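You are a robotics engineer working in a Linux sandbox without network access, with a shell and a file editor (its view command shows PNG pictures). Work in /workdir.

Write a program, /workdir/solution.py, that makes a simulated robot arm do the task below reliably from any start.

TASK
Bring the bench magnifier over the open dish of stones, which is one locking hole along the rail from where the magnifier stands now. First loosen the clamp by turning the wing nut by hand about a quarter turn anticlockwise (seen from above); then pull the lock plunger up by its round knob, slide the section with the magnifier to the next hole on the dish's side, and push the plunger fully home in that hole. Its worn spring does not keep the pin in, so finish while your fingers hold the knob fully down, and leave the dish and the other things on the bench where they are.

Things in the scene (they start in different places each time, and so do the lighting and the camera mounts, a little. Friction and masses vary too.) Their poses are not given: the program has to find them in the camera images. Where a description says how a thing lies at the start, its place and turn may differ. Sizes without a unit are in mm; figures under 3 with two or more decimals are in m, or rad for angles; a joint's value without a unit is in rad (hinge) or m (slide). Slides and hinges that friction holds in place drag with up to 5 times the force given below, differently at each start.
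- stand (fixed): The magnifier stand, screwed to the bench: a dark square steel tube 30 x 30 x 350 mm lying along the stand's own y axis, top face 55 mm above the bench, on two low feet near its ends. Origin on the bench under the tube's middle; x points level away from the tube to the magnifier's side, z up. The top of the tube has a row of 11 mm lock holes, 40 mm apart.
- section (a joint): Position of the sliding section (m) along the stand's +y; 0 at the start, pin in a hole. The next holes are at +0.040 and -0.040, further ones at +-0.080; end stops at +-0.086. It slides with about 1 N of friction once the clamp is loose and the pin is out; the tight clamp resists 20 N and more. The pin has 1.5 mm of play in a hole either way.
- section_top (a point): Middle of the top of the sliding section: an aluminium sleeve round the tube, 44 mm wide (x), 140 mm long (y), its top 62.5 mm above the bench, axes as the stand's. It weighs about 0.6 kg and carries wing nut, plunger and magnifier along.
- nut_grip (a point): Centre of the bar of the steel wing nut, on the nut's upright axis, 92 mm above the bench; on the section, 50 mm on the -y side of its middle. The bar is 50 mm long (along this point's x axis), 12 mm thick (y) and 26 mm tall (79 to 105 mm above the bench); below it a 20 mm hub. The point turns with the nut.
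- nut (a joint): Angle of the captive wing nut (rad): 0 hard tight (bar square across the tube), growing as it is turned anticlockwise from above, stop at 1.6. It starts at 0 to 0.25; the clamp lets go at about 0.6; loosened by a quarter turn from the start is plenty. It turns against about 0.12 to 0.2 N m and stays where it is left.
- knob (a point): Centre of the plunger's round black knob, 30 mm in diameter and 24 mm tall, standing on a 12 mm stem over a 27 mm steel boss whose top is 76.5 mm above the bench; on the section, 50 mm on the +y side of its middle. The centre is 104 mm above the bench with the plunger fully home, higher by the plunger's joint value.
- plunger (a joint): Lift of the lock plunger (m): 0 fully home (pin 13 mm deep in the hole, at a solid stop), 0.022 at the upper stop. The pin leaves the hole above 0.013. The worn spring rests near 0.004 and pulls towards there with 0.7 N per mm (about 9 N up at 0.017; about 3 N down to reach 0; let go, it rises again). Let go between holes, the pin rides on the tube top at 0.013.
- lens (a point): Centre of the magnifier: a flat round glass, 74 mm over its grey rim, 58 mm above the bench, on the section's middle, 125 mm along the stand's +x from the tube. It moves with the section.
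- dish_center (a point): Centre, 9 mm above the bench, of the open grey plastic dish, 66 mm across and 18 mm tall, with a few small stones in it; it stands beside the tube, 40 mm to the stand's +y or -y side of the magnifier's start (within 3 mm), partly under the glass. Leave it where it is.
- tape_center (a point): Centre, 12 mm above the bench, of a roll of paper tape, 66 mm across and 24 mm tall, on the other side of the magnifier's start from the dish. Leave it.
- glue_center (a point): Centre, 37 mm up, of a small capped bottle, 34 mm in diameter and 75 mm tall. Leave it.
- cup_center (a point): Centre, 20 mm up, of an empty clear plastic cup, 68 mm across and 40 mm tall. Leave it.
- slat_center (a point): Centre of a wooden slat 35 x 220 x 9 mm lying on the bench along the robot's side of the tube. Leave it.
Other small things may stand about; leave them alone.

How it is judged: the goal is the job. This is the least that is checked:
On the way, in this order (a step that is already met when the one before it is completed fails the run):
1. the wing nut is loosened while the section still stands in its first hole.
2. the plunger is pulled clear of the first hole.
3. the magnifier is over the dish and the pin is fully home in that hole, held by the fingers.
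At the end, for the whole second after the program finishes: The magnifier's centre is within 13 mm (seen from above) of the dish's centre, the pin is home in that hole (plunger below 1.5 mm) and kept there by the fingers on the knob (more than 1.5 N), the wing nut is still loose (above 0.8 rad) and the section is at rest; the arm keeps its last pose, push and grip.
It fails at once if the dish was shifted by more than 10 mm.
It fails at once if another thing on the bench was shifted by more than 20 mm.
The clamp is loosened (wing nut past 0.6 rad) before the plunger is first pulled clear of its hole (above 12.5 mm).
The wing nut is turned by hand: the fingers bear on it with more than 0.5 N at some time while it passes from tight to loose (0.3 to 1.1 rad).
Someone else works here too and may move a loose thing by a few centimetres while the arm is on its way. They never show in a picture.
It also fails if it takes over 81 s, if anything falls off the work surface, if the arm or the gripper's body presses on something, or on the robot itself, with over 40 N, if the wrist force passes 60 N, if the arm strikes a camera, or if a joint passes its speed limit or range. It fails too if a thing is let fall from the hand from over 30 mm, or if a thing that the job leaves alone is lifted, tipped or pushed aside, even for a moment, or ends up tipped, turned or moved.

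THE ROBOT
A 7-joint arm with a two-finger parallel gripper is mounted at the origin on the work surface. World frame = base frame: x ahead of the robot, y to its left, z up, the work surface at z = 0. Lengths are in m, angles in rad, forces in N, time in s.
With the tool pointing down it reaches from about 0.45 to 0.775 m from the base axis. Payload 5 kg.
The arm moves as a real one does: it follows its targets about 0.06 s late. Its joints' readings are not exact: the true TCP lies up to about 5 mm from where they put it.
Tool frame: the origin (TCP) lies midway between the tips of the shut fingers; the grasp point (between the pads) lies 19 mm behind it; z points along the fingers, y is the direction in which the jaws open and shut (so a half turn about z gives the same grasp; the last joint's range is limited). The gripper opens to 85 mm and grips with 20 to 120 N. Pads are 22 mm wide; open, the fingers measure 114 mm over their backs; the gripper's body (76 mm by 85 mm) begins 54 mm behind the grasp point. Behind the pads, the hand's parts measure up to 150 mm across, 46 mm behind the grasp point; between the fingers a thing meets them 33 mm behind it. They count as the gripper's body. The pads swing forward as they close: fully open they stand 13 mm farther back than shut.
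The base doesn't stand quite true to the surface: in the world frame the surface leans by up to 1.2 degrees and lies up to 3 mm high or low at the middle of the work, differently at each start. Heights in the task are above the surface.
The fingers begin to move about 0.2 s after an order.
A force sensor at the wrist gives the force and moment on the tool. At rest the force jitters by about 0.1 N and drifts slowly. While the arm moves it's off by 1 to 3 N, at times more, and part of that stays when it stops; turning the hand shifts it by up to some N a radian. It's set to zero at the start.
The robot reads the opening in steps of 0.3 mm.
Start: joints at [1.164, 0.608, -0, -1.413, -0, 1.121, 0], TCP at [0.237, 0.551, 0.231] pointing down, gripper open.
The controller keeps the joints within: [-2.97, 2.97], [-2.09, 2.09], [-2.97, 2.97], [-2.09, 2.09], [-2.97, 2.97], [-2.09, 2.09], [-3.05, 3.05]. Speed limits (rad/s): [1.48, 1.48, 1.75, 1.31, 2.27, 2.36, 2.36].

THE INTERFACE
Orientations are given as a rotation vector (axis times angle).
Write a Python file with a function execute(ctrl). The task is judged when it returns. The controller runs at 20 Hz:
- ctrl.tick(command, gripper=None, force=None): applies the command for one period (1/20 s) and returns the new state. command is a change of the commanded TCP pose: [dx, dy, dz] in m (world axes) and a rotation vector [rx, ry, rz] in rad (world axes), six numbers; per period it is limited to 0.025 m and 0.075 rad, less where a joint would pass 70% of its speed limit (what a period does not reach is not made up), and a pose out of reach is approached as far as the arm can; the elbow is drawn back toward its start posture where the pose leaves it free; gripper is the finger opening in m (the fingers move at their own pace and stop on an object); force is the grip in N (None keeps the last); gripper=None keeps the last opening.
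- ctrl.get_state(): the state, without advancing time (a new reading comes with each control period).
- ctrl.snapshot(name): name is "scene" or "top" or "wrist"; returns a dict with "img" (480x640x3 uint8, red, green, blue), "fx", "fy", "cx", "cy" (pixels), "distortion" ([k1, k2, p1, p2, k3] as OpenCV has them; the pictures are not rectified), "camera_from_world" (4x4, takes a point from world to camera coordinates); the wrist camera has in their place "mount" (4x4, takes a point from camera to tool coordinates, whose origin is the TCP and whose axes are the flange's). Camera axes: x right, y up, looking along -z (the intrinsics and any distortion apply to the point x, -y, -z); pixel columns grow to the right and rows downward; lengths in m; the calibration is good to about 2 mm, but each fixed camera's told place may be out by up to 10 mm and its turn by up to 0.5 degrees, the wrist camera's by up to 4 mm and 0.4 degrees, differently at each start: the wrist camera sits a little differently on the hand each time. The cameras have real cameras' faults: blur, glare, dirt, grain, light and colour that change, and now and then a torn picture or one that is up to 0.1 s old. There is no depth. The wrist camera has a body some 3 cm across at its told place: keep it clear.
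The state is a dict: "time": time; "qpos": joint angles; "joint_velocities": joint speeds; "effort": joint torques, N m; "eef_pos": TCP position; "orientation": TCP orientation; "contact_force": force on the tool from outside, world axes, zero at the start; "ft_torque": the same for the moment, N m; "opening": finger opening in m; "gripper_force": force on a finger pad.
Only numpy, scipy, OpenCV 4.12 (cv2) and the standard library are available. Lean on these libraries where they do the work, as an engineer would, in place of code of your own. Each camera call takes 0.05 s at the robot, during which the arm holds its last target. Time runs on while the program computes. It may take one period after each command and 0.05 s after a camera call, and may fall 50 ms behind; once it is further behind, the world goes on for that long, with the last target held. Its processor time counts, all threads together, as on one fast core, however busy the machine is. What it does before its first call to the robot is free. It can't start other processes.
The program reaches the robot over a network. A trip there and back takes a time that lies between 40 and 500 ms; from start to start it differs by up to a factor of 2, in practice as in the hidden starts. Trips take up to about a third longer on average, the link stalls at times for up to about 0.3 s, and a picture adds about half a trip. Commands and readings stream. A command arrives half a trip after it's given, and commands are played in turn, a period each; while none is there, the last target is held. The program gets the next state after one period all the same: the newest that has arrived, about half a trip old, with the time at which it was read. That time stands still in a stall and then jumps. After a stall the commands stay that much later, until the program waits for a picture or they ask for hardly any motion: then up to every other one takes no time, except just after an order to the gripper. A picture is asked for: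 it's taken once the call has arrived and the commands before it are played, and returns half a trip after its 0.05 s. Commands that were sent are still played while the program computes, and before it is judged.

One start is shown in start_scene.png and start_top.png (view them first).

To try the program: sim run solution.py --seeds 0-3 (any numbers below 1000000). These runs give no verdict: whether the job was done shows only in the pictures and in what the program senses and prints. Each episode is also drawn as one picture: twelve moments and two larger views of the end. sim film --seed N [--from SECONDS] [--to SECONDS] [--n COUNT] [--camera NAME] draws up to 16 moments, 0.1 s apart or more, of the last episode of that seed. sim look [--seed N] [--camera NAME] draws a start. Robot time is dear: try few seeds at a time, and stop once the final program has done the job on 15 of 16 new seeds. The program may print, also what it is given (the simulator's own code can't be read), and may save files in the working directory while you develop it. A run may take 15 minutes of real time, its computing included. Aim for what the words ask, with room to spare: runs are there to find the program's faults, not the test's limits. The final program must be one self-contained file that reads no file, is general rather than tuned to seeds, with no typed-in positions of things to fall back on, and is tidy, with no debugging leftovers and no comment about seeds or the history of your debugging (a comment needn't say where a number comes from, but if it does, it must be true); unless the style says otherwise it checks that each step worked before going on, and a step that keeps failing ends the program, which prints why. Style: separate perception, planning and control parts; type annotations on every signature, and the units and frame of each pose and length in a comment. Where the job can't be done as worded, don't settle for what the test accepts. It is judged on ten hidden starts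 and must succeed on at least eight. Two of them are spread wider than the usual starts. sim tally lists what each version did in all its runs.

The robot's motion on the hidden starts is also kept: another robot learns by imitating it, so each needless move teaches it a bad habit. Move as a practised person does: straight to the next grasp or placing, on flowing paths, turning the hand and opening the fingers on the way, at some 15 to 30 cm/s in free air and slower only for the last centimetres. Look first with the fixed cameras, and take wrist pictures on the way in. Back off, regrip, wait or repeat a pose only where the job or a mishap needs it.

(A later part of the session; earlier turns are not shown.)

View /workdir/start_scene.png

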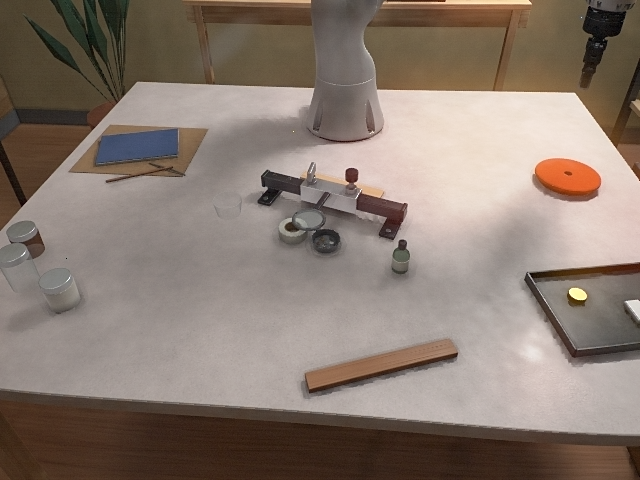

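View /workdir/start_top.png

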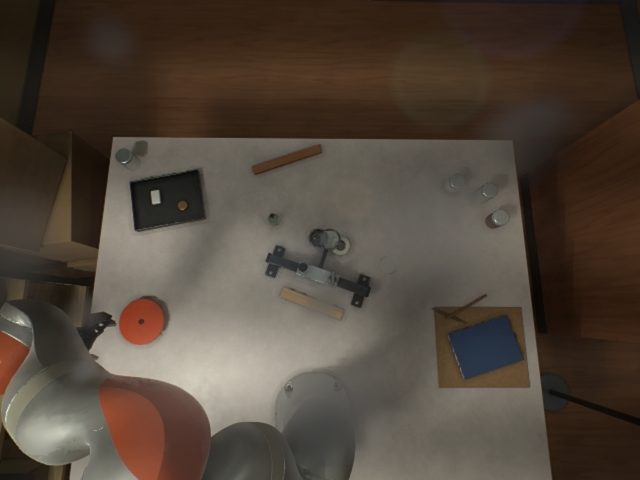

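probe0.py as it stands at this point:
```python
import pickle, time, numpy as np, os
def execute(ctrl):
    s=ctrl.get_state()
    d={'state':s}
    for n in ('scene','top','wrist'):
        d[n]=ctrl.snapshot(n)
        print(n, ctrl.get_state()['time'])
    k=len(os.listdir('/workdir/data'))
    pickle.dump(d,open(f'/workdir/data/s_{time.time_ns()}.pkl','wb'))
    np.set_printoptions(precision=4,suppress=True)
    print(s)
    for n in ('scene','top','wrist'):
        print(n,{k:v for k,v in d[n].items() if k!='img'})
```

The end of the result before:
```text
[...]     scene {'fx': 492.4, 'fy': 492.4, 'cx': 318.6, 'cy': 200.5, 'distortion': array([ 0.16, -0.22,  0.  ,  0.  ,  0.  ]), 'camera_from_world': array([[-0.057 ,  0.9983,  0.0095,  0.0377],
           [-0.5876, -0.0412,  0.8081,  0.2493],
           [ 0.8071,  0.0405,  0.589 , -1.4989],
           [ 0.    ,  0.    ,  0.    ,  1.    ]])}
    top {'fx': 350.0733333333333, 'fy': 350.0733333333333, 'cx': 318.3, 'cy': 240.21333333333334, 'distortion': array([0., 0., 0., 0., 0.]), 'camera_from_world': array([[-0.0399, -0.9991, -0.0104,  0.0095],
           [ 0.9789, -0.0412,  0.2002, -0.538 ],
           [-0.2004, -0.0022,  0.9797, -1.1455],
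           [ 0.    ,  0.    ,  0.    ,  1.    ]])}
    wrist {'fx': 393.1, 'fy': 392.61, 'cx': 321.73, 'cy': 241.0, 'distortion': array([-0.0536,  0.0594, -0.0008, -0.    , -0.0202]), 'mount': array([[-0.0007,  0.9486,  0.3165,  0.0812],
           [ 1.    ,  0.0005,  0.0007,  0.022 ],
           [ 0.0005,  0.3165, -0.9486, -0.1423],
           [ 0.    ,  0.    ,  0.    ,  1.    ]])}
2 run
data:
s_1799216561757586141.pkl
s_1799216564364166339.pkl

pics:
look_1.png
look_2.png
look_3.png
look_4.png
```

```bash
cd /workdir; cat > probe0.py <<'E'
import pickle, time
def execute(ctrl):
    d={'state':ctrl.get_state()}
    for n in ('scene','top'):
        d[n]=ctrl.snapshot(n)
    pickle.dump(d,open(f'/workdir/data/s_{time.time_ns()}.pkl','wb'))
E
sim run probe0.py --seeds 2-11 | grep seed
cat > v0.py <<'E'
import pickle,glob,cv2,numpy as np
def proj(c,P):
    T=c['camera_from_world'];p=(P@T[:3,:3].T+T[:3,3])*[1,-1,-1]
    K=np.array([[c['fx'],0,c['cx']],[0,c['fy'],c['cy']],[0,0,1]])
    return cv2.projectPoints(p.reshape(-1,3),np.zeros(3),np.zeros(3),K,np.array(c['distortion']))[0].reshape(P.shape[:-1]+(2,))
t=[]
for f in sorted(glob.glob('data/s_*.pkl')):
    d=pickle.load(open(f,'rb'))
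    X,Y=np.meshgrid(np.arange(.85,.3,-.002),np.arange(.33,-.33,-.002),indexing='ij')
    P=np.dstack([X,Y,X*0+.055])
    t.append(np.hstack([cv2.remap(d[n]['img'],proj(d[n],P).astype(np.float32),None,cv2.INTER_CUBIC) for n in('top','scene')]))
cv2.imwrite('pics/a.png',np.vstack([np.hstack(t[i:i+3]) for i in range(0,12,3)])[...,::-1])
E
python3 v0.py
```

View /workdir/pics/a.png

```text
seed 2: ran (2.33 s)
seed 3: ran (2.26 s)
seed 4: ran (2.39 s)
seed 5: ran (2.38 s)
seed 6: ran (2.23 s)
seed 7: ran (2.06 s)
seed 8: ran (2.42 s)
seed 9: ran (2.15 s)
seed 10: ran (2.37 s)
seed 11: ran (2.01 s)
```

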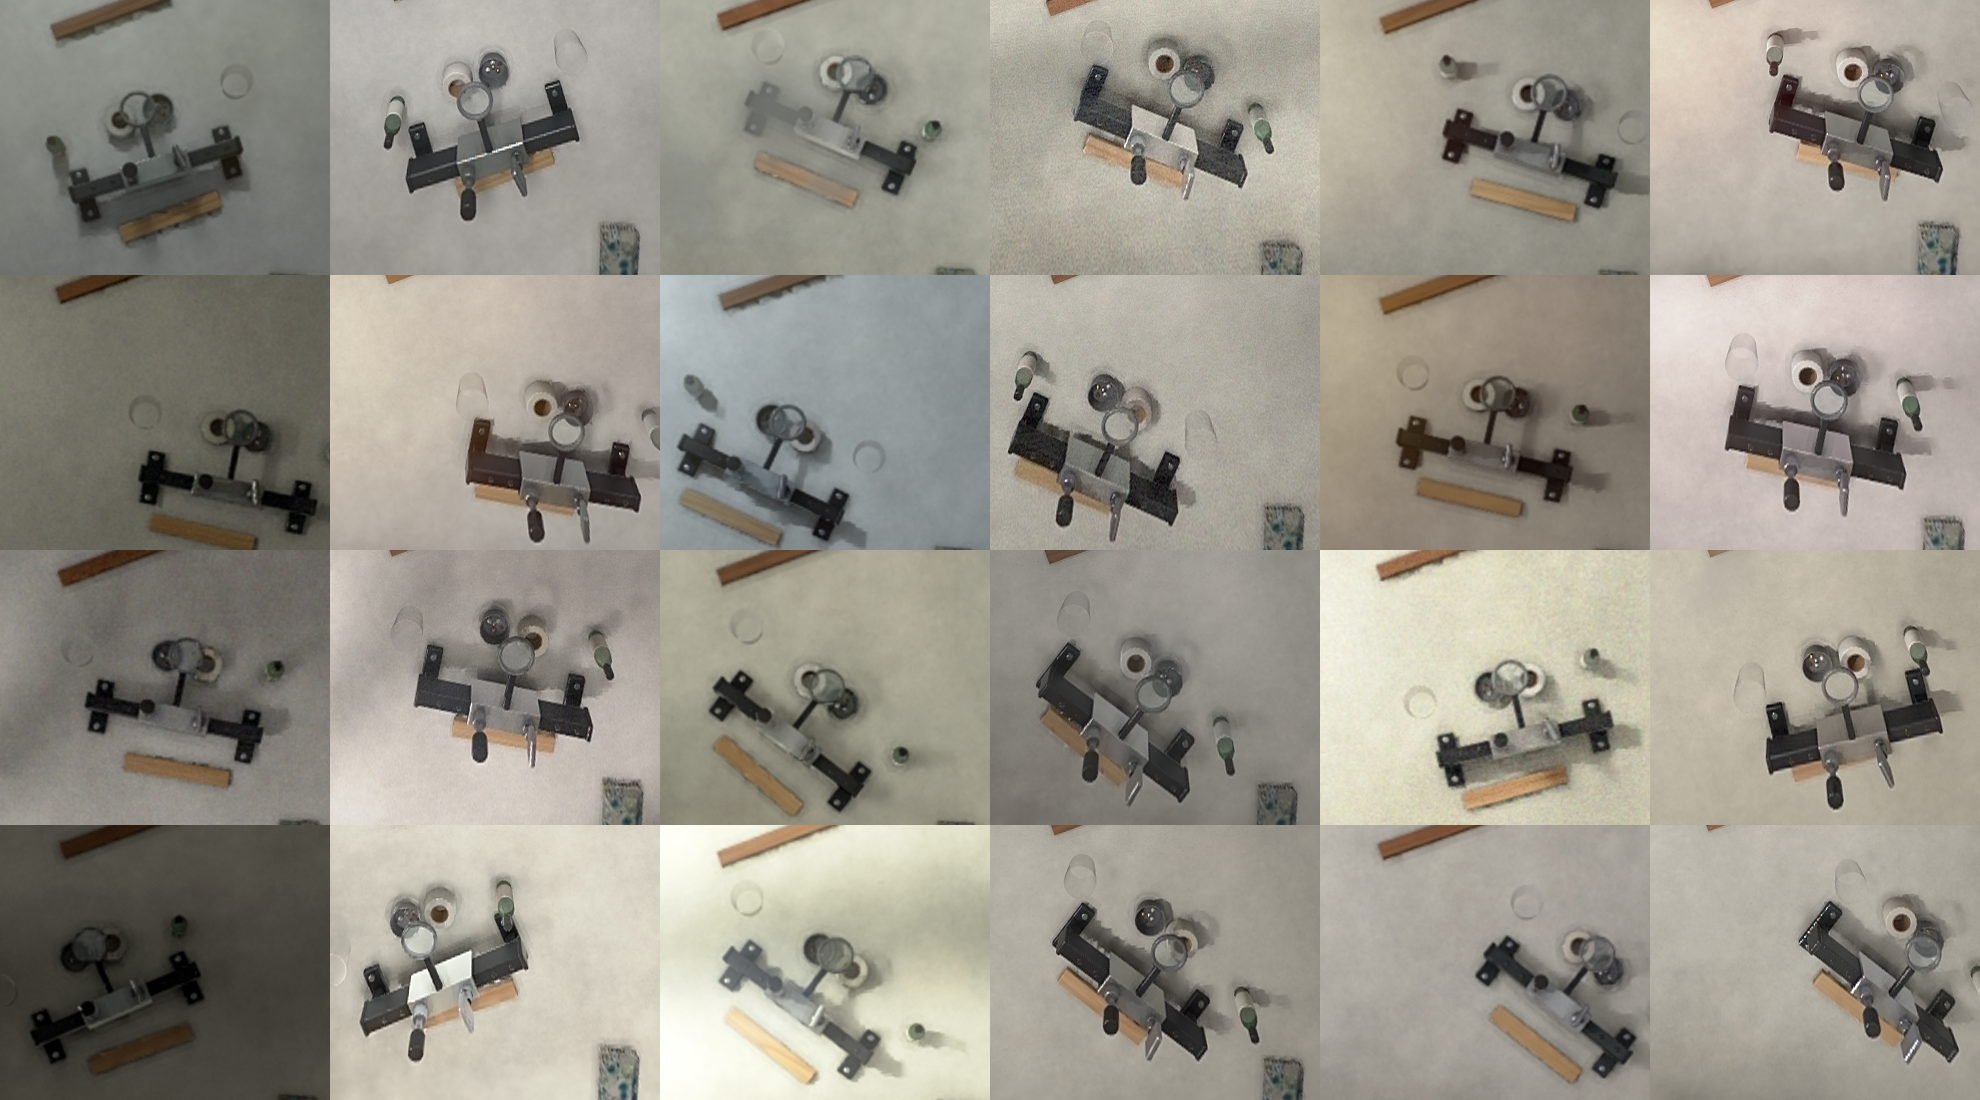

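```bash
cd /workdir; cat > p1.py <<'E'
import numpy as np, cv2
from scipy.spatial.transform import Rotation as Rot
def proj(c,P):
    T=c['camera_from_world'];p=(P@T[:3,:3].T+T[:3,3])*[1,-1,-1]
    x,y=p[...,0]/p[...,2],p[...,1]/p[...,2];k1,k2,p1,p2,k3=c['distortion'];r=x*x+y*y
    g=1+r*(k1+r*(k2+r*k3))
    return np.stack([c['fx']*(x*g+2*p1*x*y+p2*(r+2*x*x))+c['cx'],c['fy']*(y*g+p1*(r+2*y*y)+2*p2*x*y)+c['cy']],-1)
def box(hx,y0,y1,z0,z1,x=0):
    return np.array([[x+a,b,c] for a in(-hx,hx) for b in (y0,y1) for c in (z0,z1)])
def cyl(x,y,r,z0,z1):
    a=np.linspace(0,2*np.pi,16,endpoint=False)
    return np.array([[x+r*np.cos(t),y+r*np.sin(t),z] for t in a for z in(z0,z1)])
PARTS=[(box(.05,.135,.165,0,.006),-1),(box(.05,-.165,-.135,0,.006),-1),(box(.015,-.175,.175,.025,.055),-1),(box(.022,-.07,.07,.018,.0625),-.2),(box(.033,-.005,.005,.053,.063,.055),-1),(cyl(0,.05,.015,.096,.12),-1),(cyl(.125,0,.037,.055,.061),-.4)]
def coarse(cams):
    s=.004;H=.055
    X,Y=np.meshgrid(np.arange(.15,1.0,s),np.arange(-.55,.55,s),indexing='ij');P=np.dstack([X,Y,X*0+H])
    ims=[]
    for c in cams:
        g=cv2.cvtColor(c['img'],cv2.COLOR_RGB2GRAY)
        g=cv2.remap(cv2.GaussianBlur(g,(0,0),.7),proj(c,P).astype(np.float32),None,cv2.INTER_LINEAR,borderMode=cv2.BORDER_REPLICATE).astype(np.float32)
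        bg=cv2.morphologyEx(g,cv2.MORPH_CLOSE,np.ones((25,25)))
        ims.append(g/(bg+1))
    n=52;res=[];mid=np.array([.56,0,0])
    for yaw in np.radians(np.arange(-90,91,4)):
        R=Rot.from_euler('z',yaw).as_matrix();sc=0
        for c,im in zip(cams,ims):
            eye=np.linalg.inv(c['camera_from_world'])[:3,3]-mid
            t=np.zeros((2*n+1,)*2,np.float32)
            for V,val in PARTS:
                W=V@R.T;q=eye+(W-eye)*((H-eye[2])/(W[:,2:]-eye[2]))
                cv2.fillConvexPoly(t,cv2.convexHull(np.int32((q[:,1::-1]/s+n)*16)),val,shift=4)
            t=cv2.GaussianBlur(t,(0,0),1)-cv2.GaussianBlur(t,(0,0),5)
            sc=sc+cv2.matchTemplate(im,t,cv2.TM_CCOEFF_NORMED)
        _,m,_,(j,i)=cv2.minMaxLoc(sc);res.append((m/len(cams),X[i+n,j+n],Y[i+n,j+n],yaw))
    return max(res)
E
cat > t1.py <<'E'
from p1 import *
import glob,pickle,time
for f in sorted(glob.glob('data/s_*.pkl')):
    d=pickle.load(open(f,'rb'));t=time.process_time()
    r=coarse([d['top'],d['scene']]);t=time.process_time()-t
    print(np.round(r,3),np.round(coarse([d['top']]),3),np.round(coarse([d['scene']]),3),t)
E
python3 t1.py
```

```text
[0.351 0.522 0.01  0.244] [0.46  0.51  0.018 0.314] [0.555 0.534 0.006 0.314] 0.2207297560000001
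[ 0.384  0.578 -0.01  -0.384] [ 0.457  0.582 -0.01  -0.384] [ 0.494  0.562 -0.014 -0.384] 0.22305057900000014
[ 0.483  0.546 -0.086 -0.314] [ 0.555  0.546 -0.09  -0.314] [ 0.475  0.554 -0.082 -0.314] 0.2056796150000002
[ 0.476  0.422 -0.122 -0.175] [ 0.545  0.422 -0.126 -0.175] [ 0.457  0.426 -0.114 -0.175] 0.23953278499999975
[ 0.453  0.442  0.126 -0.454] [ 0.474  0.442  0.13  -0.454] [ 0.46   0.442  0.122 -0.384] 0.1954558099999999
[ 0.485  0.49   0.002 -0.244] [ 0.557  0.49   0.002 -0.244] [ 0.451  0.482 -0.002 -0.244] 0.19868337300000016
[ 0.539  0.518 -0.018 -0.175] [ 0.545  0.518 -0.018 -0.175] [ 0.534  0.522 -0.018 -0.175] 0.23587562699999998
[ 0.471  0.474  0.078 -0.663] [ 0.553  0.478  0.074 -0.663] [ 0.462  0.462  0.082 -0.593] 0.2221921990000002
[ 0.506  0.47  -0.078  0.244] [ 0.497  0.47  -0.078  0.244] [ 0.537  0.466 -0.078  0.244] 0.21482802899999953
[0.425 0.502 0.102 0.384] [0.501 0.494 0.102 0.384] [0.454 0.514 0.102 0.384] 0.21402912399999963
[ 0.452  0.498  0.05  -0.663] [ 0.5    0.494  0.05  -0.663] [ 0.463  0.502  0.046 -0.663] 0.2099976269999999
[ 0.467  0.498 -0.142 -0.663] [ 0.536  0.498 -0.146 -0.663] [ 0.42   0.502 -0.138 -0.663] 0.19858618800000016
```

```bash
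cd /workdir; cat p1.py > probe1.py; cat >> probe1.py <<'E'
import pickle,time
def down(yaw): return Rot.from_euler('z',yaw)*Rot.from_euler('x',np.pi)
def execute(ctrl):
    d={'state':ctrl.get_state(),'w':[]}
    for n in ('scene','top','wrist'): d[n]=ctrl.snapshot(n)
    _,x,y,yaw=coarse([d['top'],d['scene']]);d['coarse']=(x,y,yaw)
    s=ctrl.get_state();p=s['eef_pos'].copy();R=Rot.from_rotvec(s['orientation'])
    S=Rot.from_euler('z',yaw)
    for loc,dy,T in (([0,.02,.21],0,3),([0,-.05,.145],0,.9),([0,.03,.15],1.45,1.8)):
        q=S.apply(loc)+[x,y,0];Q=down(yaw+dy);rv=(Q*R.inv()).as_rotvec()
        u=np.linspace(0,1,int(T*20)+1);u=u*u*(3-2*u)
        for du in np.diff(u): s=ctrl.tick(np.r_[(q-p)*du,rv*du])
        p,R=q,Q
        for k in range(2):
            w=ctrl.snapshot('wrist');s=ctrl.get_state();w['state']=s;d['w'].append(w)
            print(round(s['time'],2),np.round((s['eef_pos']-p)*1e3,2),np.round((Rot.from_rotvec(s['orientation'])*R.inv()).as_rotvec()*1e3,1),np.round(s['contact_force'],1),np.round(s['qpos'],2))
    pickle.dump(d,open(f'/workdir/data/w_{time.time_ns()}.pkl','wb'))
E
sim run probe1.py --seeds 0-5
cat > v1.py <<'E'
import pickle,glob,cv2,numpy as np
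t=[]
for f in sorted(glob.glob('data/w_*.pkl')):
    d=pickle.load(open(f,'rb'));t.append(np.hstack([w['img'] for w in d['w'][1::2]]))
cv2.imwrite('pics/a.png',np.vstack(t[:3])[...,::-1]);cv2.imwrite('pics/b.png',np.vstack(t[3:])[...,::-1])
E
python3 v1.py
```

View /workdir/pics/a.png

View /workdir/pics/b.png

```text
seed 0: ran (11.4 s, 0.07 s of it while the program computed)
  peaks (forces smoothed over 0.04 s; joint_speed as a share of its limit): {'wrist_N': 1.66, 'joint_speed': 0.39}
  printed:
    4.85 [-0.01 -0.05 -0.01] [ 0.   0.  -0.1] [ 0.4 -0.7 -0.2] [ 0.21  0.62 -0.29 -1.49  0.19  1.07  0.26]
    5.3 [-0.01  0.   -0.01] [0. 0. 0.] [ 0.5 -0.4 -0.2] [ 0.21  0.62 -0.29 -1.49  0.19  1.07  0.26]
    6.71 [-0.03 -0.05 -0.02] [-0.   0.  -0.1] [ 0.3 -0.4 -0.1] [ 0.05  0.65 -0.21 -1.61  0.16  0.9   0.16]
    7.15 [-0.01  0.   -0.01] [0. 0. 0.] [ 0.3 -0.5 -0.2] [ 0.05  0.65 -0.21 -1.61  0.16  0.9   0.16]
    9.45 [-0.01  0.02  0.  ] [-0.  -0.   0.1] [ 0.1 -0.  -0.1] [-0.07  0.69  0.15 -1.51 -0.12  0.95 -0.95]
    9.96 [-0.02 -0.   -0.  ] [-0.  0. -0.] [ 0.2 -0.1  0.1] [-0.07  0.69  0.15 -1.51 -0.12  0.95 -0.95]
seed 1: ran (11.94 s, 0.07 s of it while the program computed)
  peaks (forces smoothed over 0.04 s; joint_speed as a share of its limit): {'wrist_N': 1.75, 'joint_speed': 0.39}
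  printed:
    5.06 [ 0.   -0.02 -0.01] [-0.  0. -0.] [-0.3  0.1  0.4] [ 0.24  0.47 -0.24 -1.71  0.13  0.98 -0.29]
    5.58 [ 0. -0. -0.] [ 0. -0. -0.] [-0.5  0.1  0.2] [ 0.24  0.47 -0.24 -1.71  0.13  0.98 -0.29]
    7.06 [-0.01 -0.02 -0.02] [ 0.   0.  -0.1] [-0.3  0.2 -0.1] [ 0.06  0.6  -0.17 -1.7   0.13  0.86 -0.42]
    7.6 [0. 0. 0.] [ 0. -0.  0.] [-0.1  0.1  0.1] [ 0.06  0.6  -0.17 -1.7   0.13  0.86 -0.42]
    9.93 [-0.01  0.03 -0.  ] [-0.   0.   0.1] [0.3 0.3 0. ] [-0.05  0.56  0.17 -1.76 -0.12  0.84 -1.52]
    10.48 [ 0.  0. -0.] [-0. -0.  0.] [-0.1  0.1  0.1] [-0.05  0.56  0.17 -1.76 -0.12  0.84 -1.52]
seed 2: ran (12.02 s, 0.09 s of it while the program computed)
  peaks (forces smoothed over 0.04 s; joint_speed as a share of its limit): {'wrist_N': 2.57, 'joint_speed': 0.43}
  printed:
    5.09 [ 0.   -0.03  0.  ] [-0.  0. -0.] [-0.1 -0.   0.1] [ 0.17  0.34 -0.48 -1.94  0.2   0.91 -0.24]
    5.62 [ 0.01 -0.    0.01] [-0.  0. -0.] [-0.1 -0.2 -0. ] [ 0.17  0.34 -0.48 -1.94  0.2   0.91 -0.24]
    7.12 [ 0.   -0.03  0.  ] [-0.  0. -0.] [-0.1 -0.1  0. ] [-0.07  0.47 -0.39 -1.97  0.25  0.76 -0.44]
    7.6 [ 0.   -0.01 -0.  ] [-0.  0.  0.] [-0.3  0.1  0.1] [-0.07  0.47 -0.39 -1.97  0.25  0.76 -0.44]
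    10.0 [ 0.01 -0.02  0.01] [-0. -0. -0.] [-0.1 -0.1 -0. ] [-0.22  0.41  0.01 -1.99 -0.    0.74 -1.49]
    10.57 [ 0. -0. -0.] [-0. -0.  0.] [ 0.1 -0.1 -0.2] [-0.22  0.41  0.01 -1.99 -0.    0.74 -1.49]
seed 3: ran (11.5 s, 0.06 s of it while the program computed)
  peaks (forces smoothed over 0.04 s; joint_speed as a share of its limit): {'wrist_N': 1.82, 'joint_speed': 0.39}
  printed:
    4.85 [-0.   -0.05 -0.  ] [-0.   0.  -0.1] [-0.3  0.1 -0.3] [ 0.11  0.56 -0.32 -1.58  0.2   1.03  0.04]
    5.36 [ 0.01 -0.    0.  ] [ 0. -0.  0.] [-0.2 -0.1 -0.2] [ 0.11  0.56 -0.32 -1.58  0.2   1.03  0.04]
    6.81 [-0.02 -0.03 -0.02] [ 0.  0. -0.] [-0.   0.2  0.2] [-0.08  0.63 -0.23 -1.66  0.17  0.88 -0.06]
    7.28 [-0.01 -0.   -0.01] [0. 0. 0.] [-0.2  0.1 -0.1] [-0.08  0.63 -0.23 -1.66  0.17  0.88 -0.06]
    9.58 [-0.   -0.   -0.01] [-0.  0.  0.] [ 0.1 -0.2 -0.2] [-0.2   0.63  0.14 -1.62 -0.11  0.9  -1.16]
    10.07 [ 0.   -0.01  0.  ] [-0. -0.  0.] [ 0.  -0.1 -0.3] [-0.2   0.63  0.14 -1.62 -0.11  0.9  -1.16]
seed 4: ran (12.27 s, 0.07 s of it while the program computed)
  peaks (forces smoothed over 0.04 s; joint_speed as a share of its limit): {'wrist_N': 5.14, 'joint_speed': 0.38}
  printed:
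    5.29 [ 0.01 -0.04 -0.  ] [-0.  -0.  -0.1] [0.1 0.6 0.2] [ 0.3   0.44 -0.32 -1.78  0.17  0.95  0.15]
    5.86 [ 0.    0.01 -0.  ] [-0. -0. -0.] [-0.1  0.5 -0.1] [ 0.3   0.44 -0.32 -1.78  0.17  0.95  0.15]
    7.29 [-0.02 -0.04 -0.02] [-0.   0.1 -0.1] [0.3 0.3 0.1] [ 0.1   0.51 -0.24 -1.87  0.17  0.79  0.01]
    7.89 [-0.  0.  0.] [-0. -0. -0.] [ 0.3  0.6 -0.1] [ 0.1   0.51 -0.24 -1.87  0.17  0.79  0.01]
    10.27 [ 0.    0.02 -0.  ] [-0.  -0.   0.1] [-0.1 -0.  -0. ] [-0.04  0.52  0.13 -1.81 -0.09  0.81 -1.07]
    10.8 [ 0.01 -0.    0.01] [-0. -0.  0.] [ 0.  -0.2  0.1] [-0.04  0.52  0.13 -1.81 -0.09  0.81 -1.07]
seed 5: ran (12.16 s, 0.05 s of it while the program computed)
  peaks (forces smoothed over 0.04 s; joint_speed as a share of its limit): {'wrist_N': 3.31, 'joint_speed': 0.39}
  printed:
    5.14 [ 0.01 -0.02 -0.  ] [ 0. -0. -0.] [ 0.3 -0.   0. ] [ 0.57  0.39 -0.33 -1.84  0.15  0.93  0.63]
    5.72 [-0. -0. -0.] [0. 0. 0.] [ 0.1 -0.   0.1] [ 0.57  0.39 -0.33 -1.84  0.15  0.93  0.63]
    7.22 [ 0.   -0.03 -0.01] [-0.   0.  -0.1] [ 0.3 -0.4 -0.1] [ 0.41  0.42 -0.27 -2.02  0.16  0.72  0.5 ]
    7.75 [ 0.01 -0.01 -0.  ] [-0. -0.  0.] [ 0.5 -0.1 -0. ] [ 0.41  0.42 -0.27 -2.02  0.16  0.72  0.5 ]
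    10.12 [-0.    0.   -0.01] [-0.  0.  0.] [ 0.2 -0.2 -0.2] [ 0.24  0.49  0.1  -1.87 -0.07  0.79 -0.62]
    10.69 [ 0.   -0.01 -0.  ] [-0. -0.  0.] [ 0.2 -0.  -0.1] [ 0.24  0.49  0.1  -1.87 -0.07  0.79 -0.62]
seed 0 drawn, picture: /workdir/pics/film_18_0.png
seed 1 drawn, picture: /workdir/pics/film_18_1.png
seed 2 drawn, picture: /workdir/pics/film_18_2.png
seed 3 drawn, picture: /workdir/pics/film_18_3.png
seed 4 drawn, picture: /workdir/pics/film_18_4.png
seed 5 drawn, picture: /workdir/pics/film_18_5.png
6 run
```

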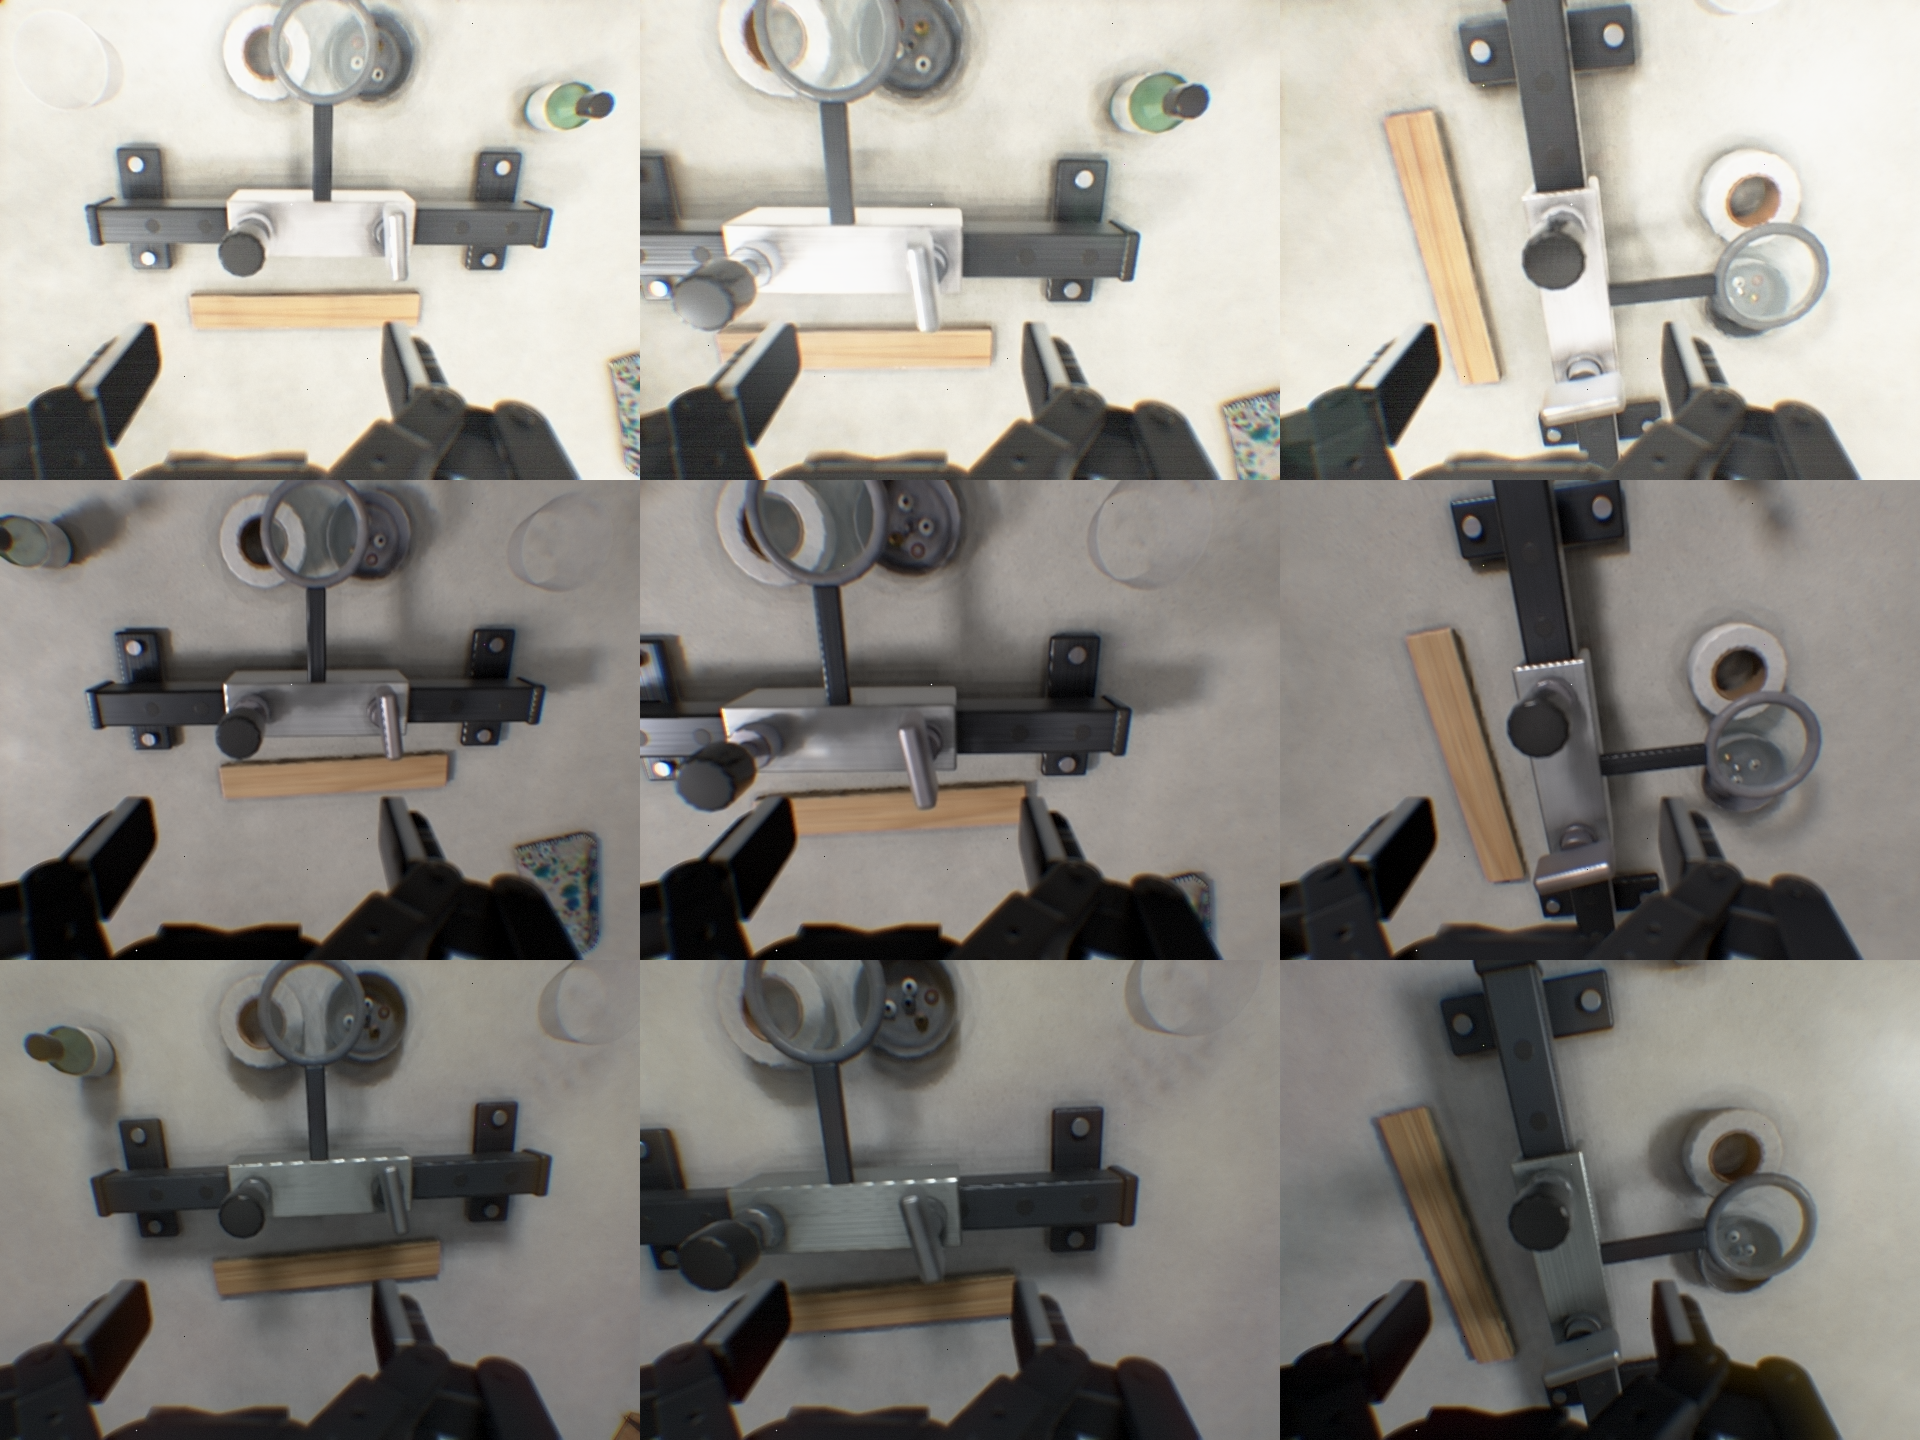

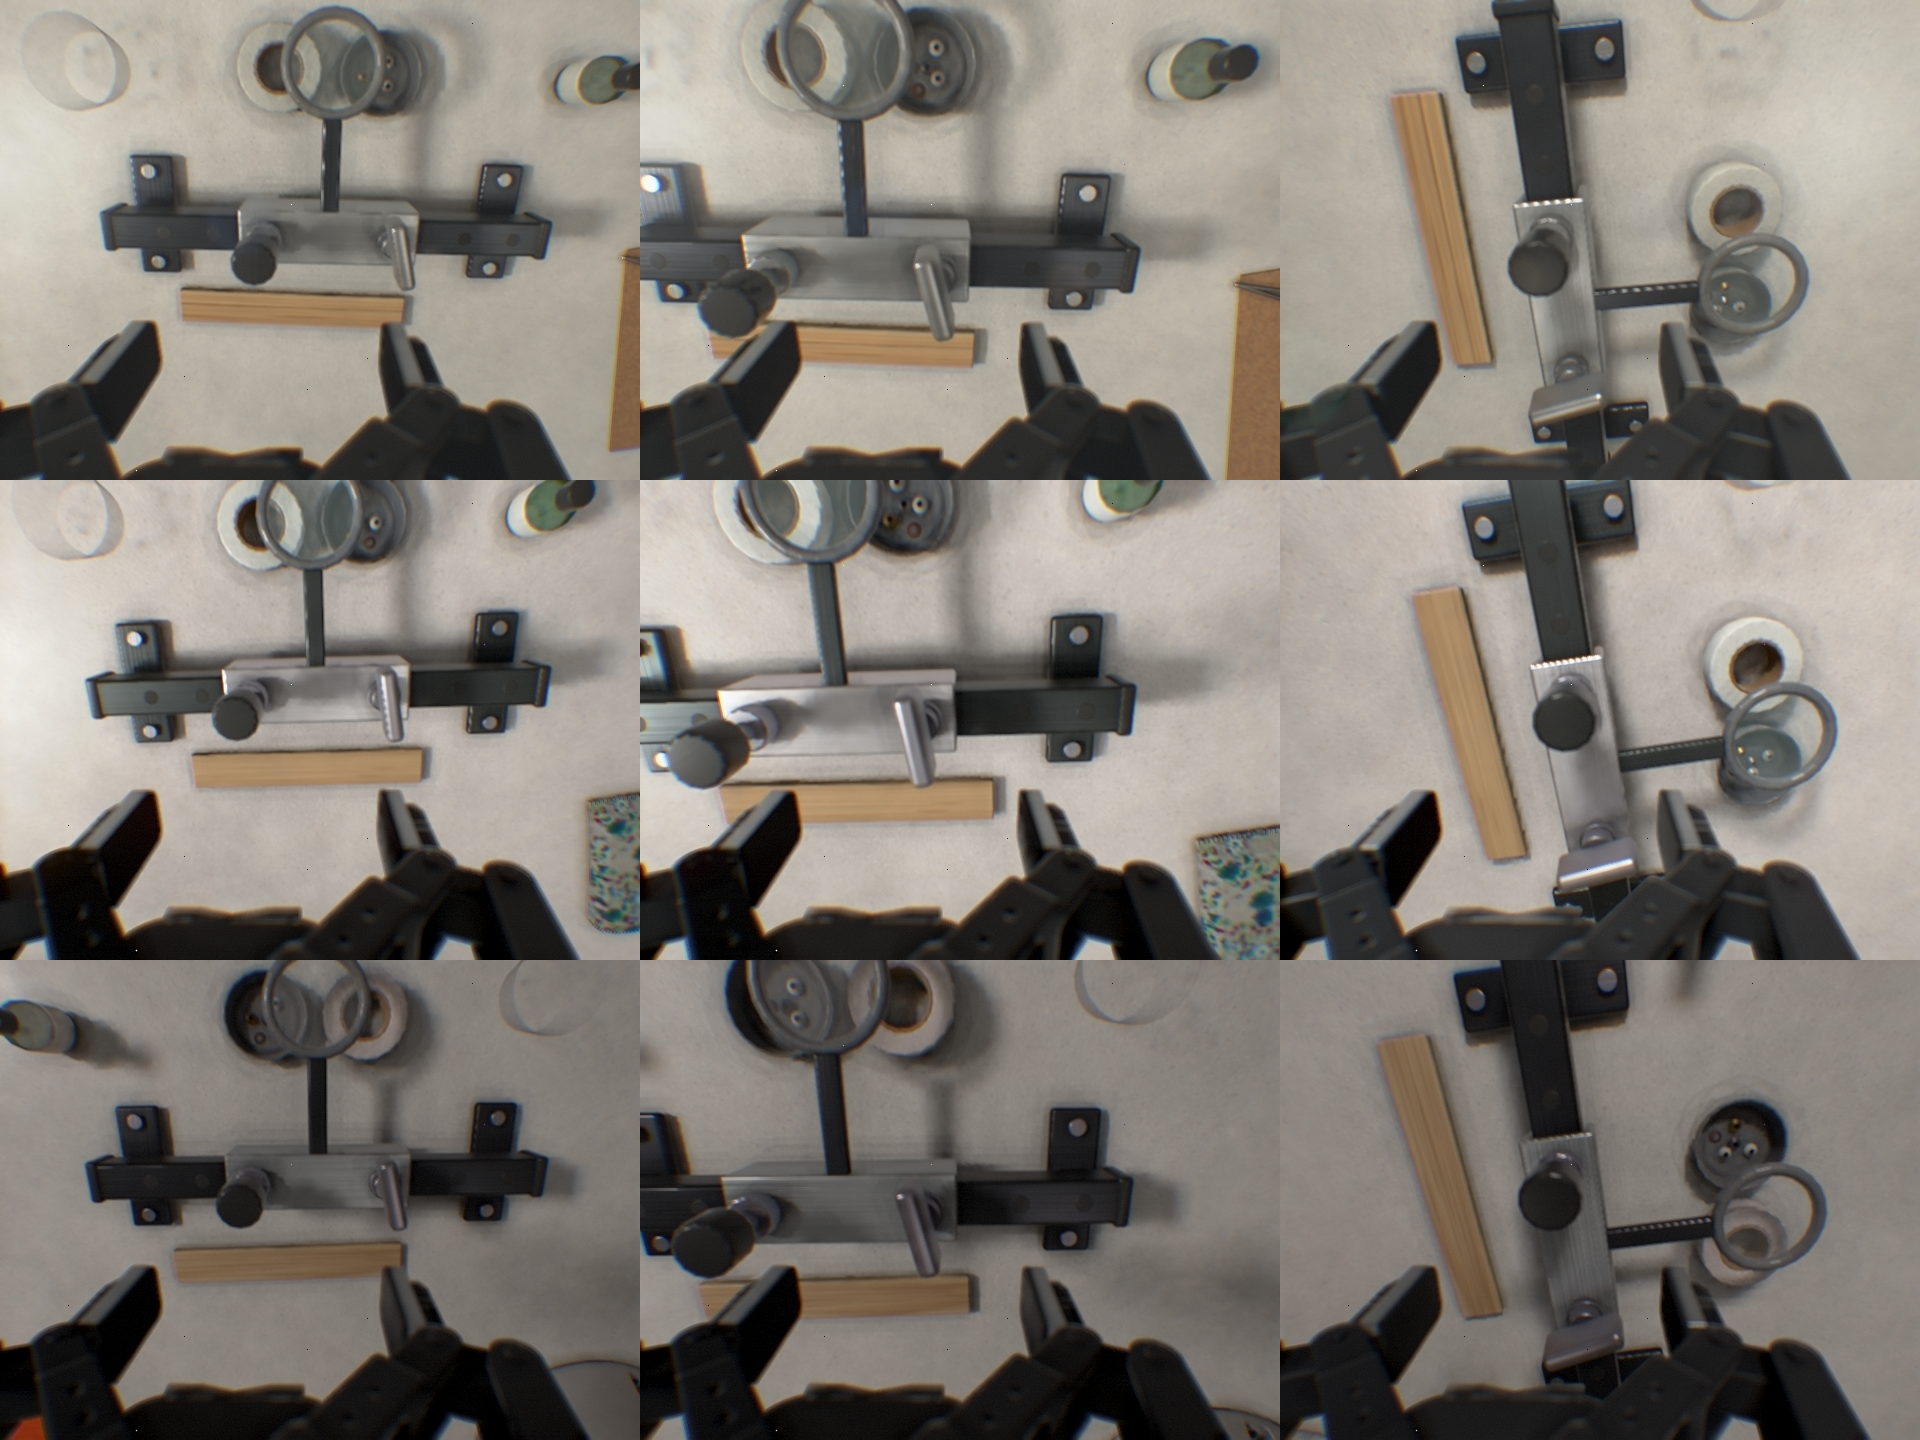

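```bash
cd /workdir; cat > v2.py <<'E'
from p1 import *
import glob,pickle
fs=sorted(glob.glob('data/w_*.pkl'));t=[]
for f in fs:
    d=pickle.load(open(f,'rb'));w=dict(d['wrist']);w['camera_from_world']=np.linalg.inv(w['mount'])
    im=cv2.resize((255*(w['img'][290:460,60:480]/255)**.6).astype(np.uint8),None,fx=2.3,fy=2.3,interpolation=cv2.INTER_CUBIC)
    for s in(-1,1):
        V=box(.011,s*.0427,s*.0502,-.0505,-.013);q=(proj(w,V)-[60,290]+.5)*2.3-.5
        cv2.polylines(im,[cv2.convexHull(np.int32(q*16))],True,(255,0,0),1,cv2.LINE_AA,4)
    t.append(im)
cv2.imwrite('pics/a.png',np.vstack([np.hstack(t[i:i+2]) for i in(0,2,4)])[...,::-1])
d=pickle.load(open(fs[3],'rb'))
cv2.imwrite('pics/b.png',cv2.resize((255*(d['w'][1]['img'][:320,60:600]/255)**.7).astype(np.uint8),None,fx=3.4,fy=3.4,interpolation=cv2.INTER_CUBIC)[...,::-1])
E
python3 v2.py
```

View /workdir/pics/a.png

View /workdir/pics/b.png

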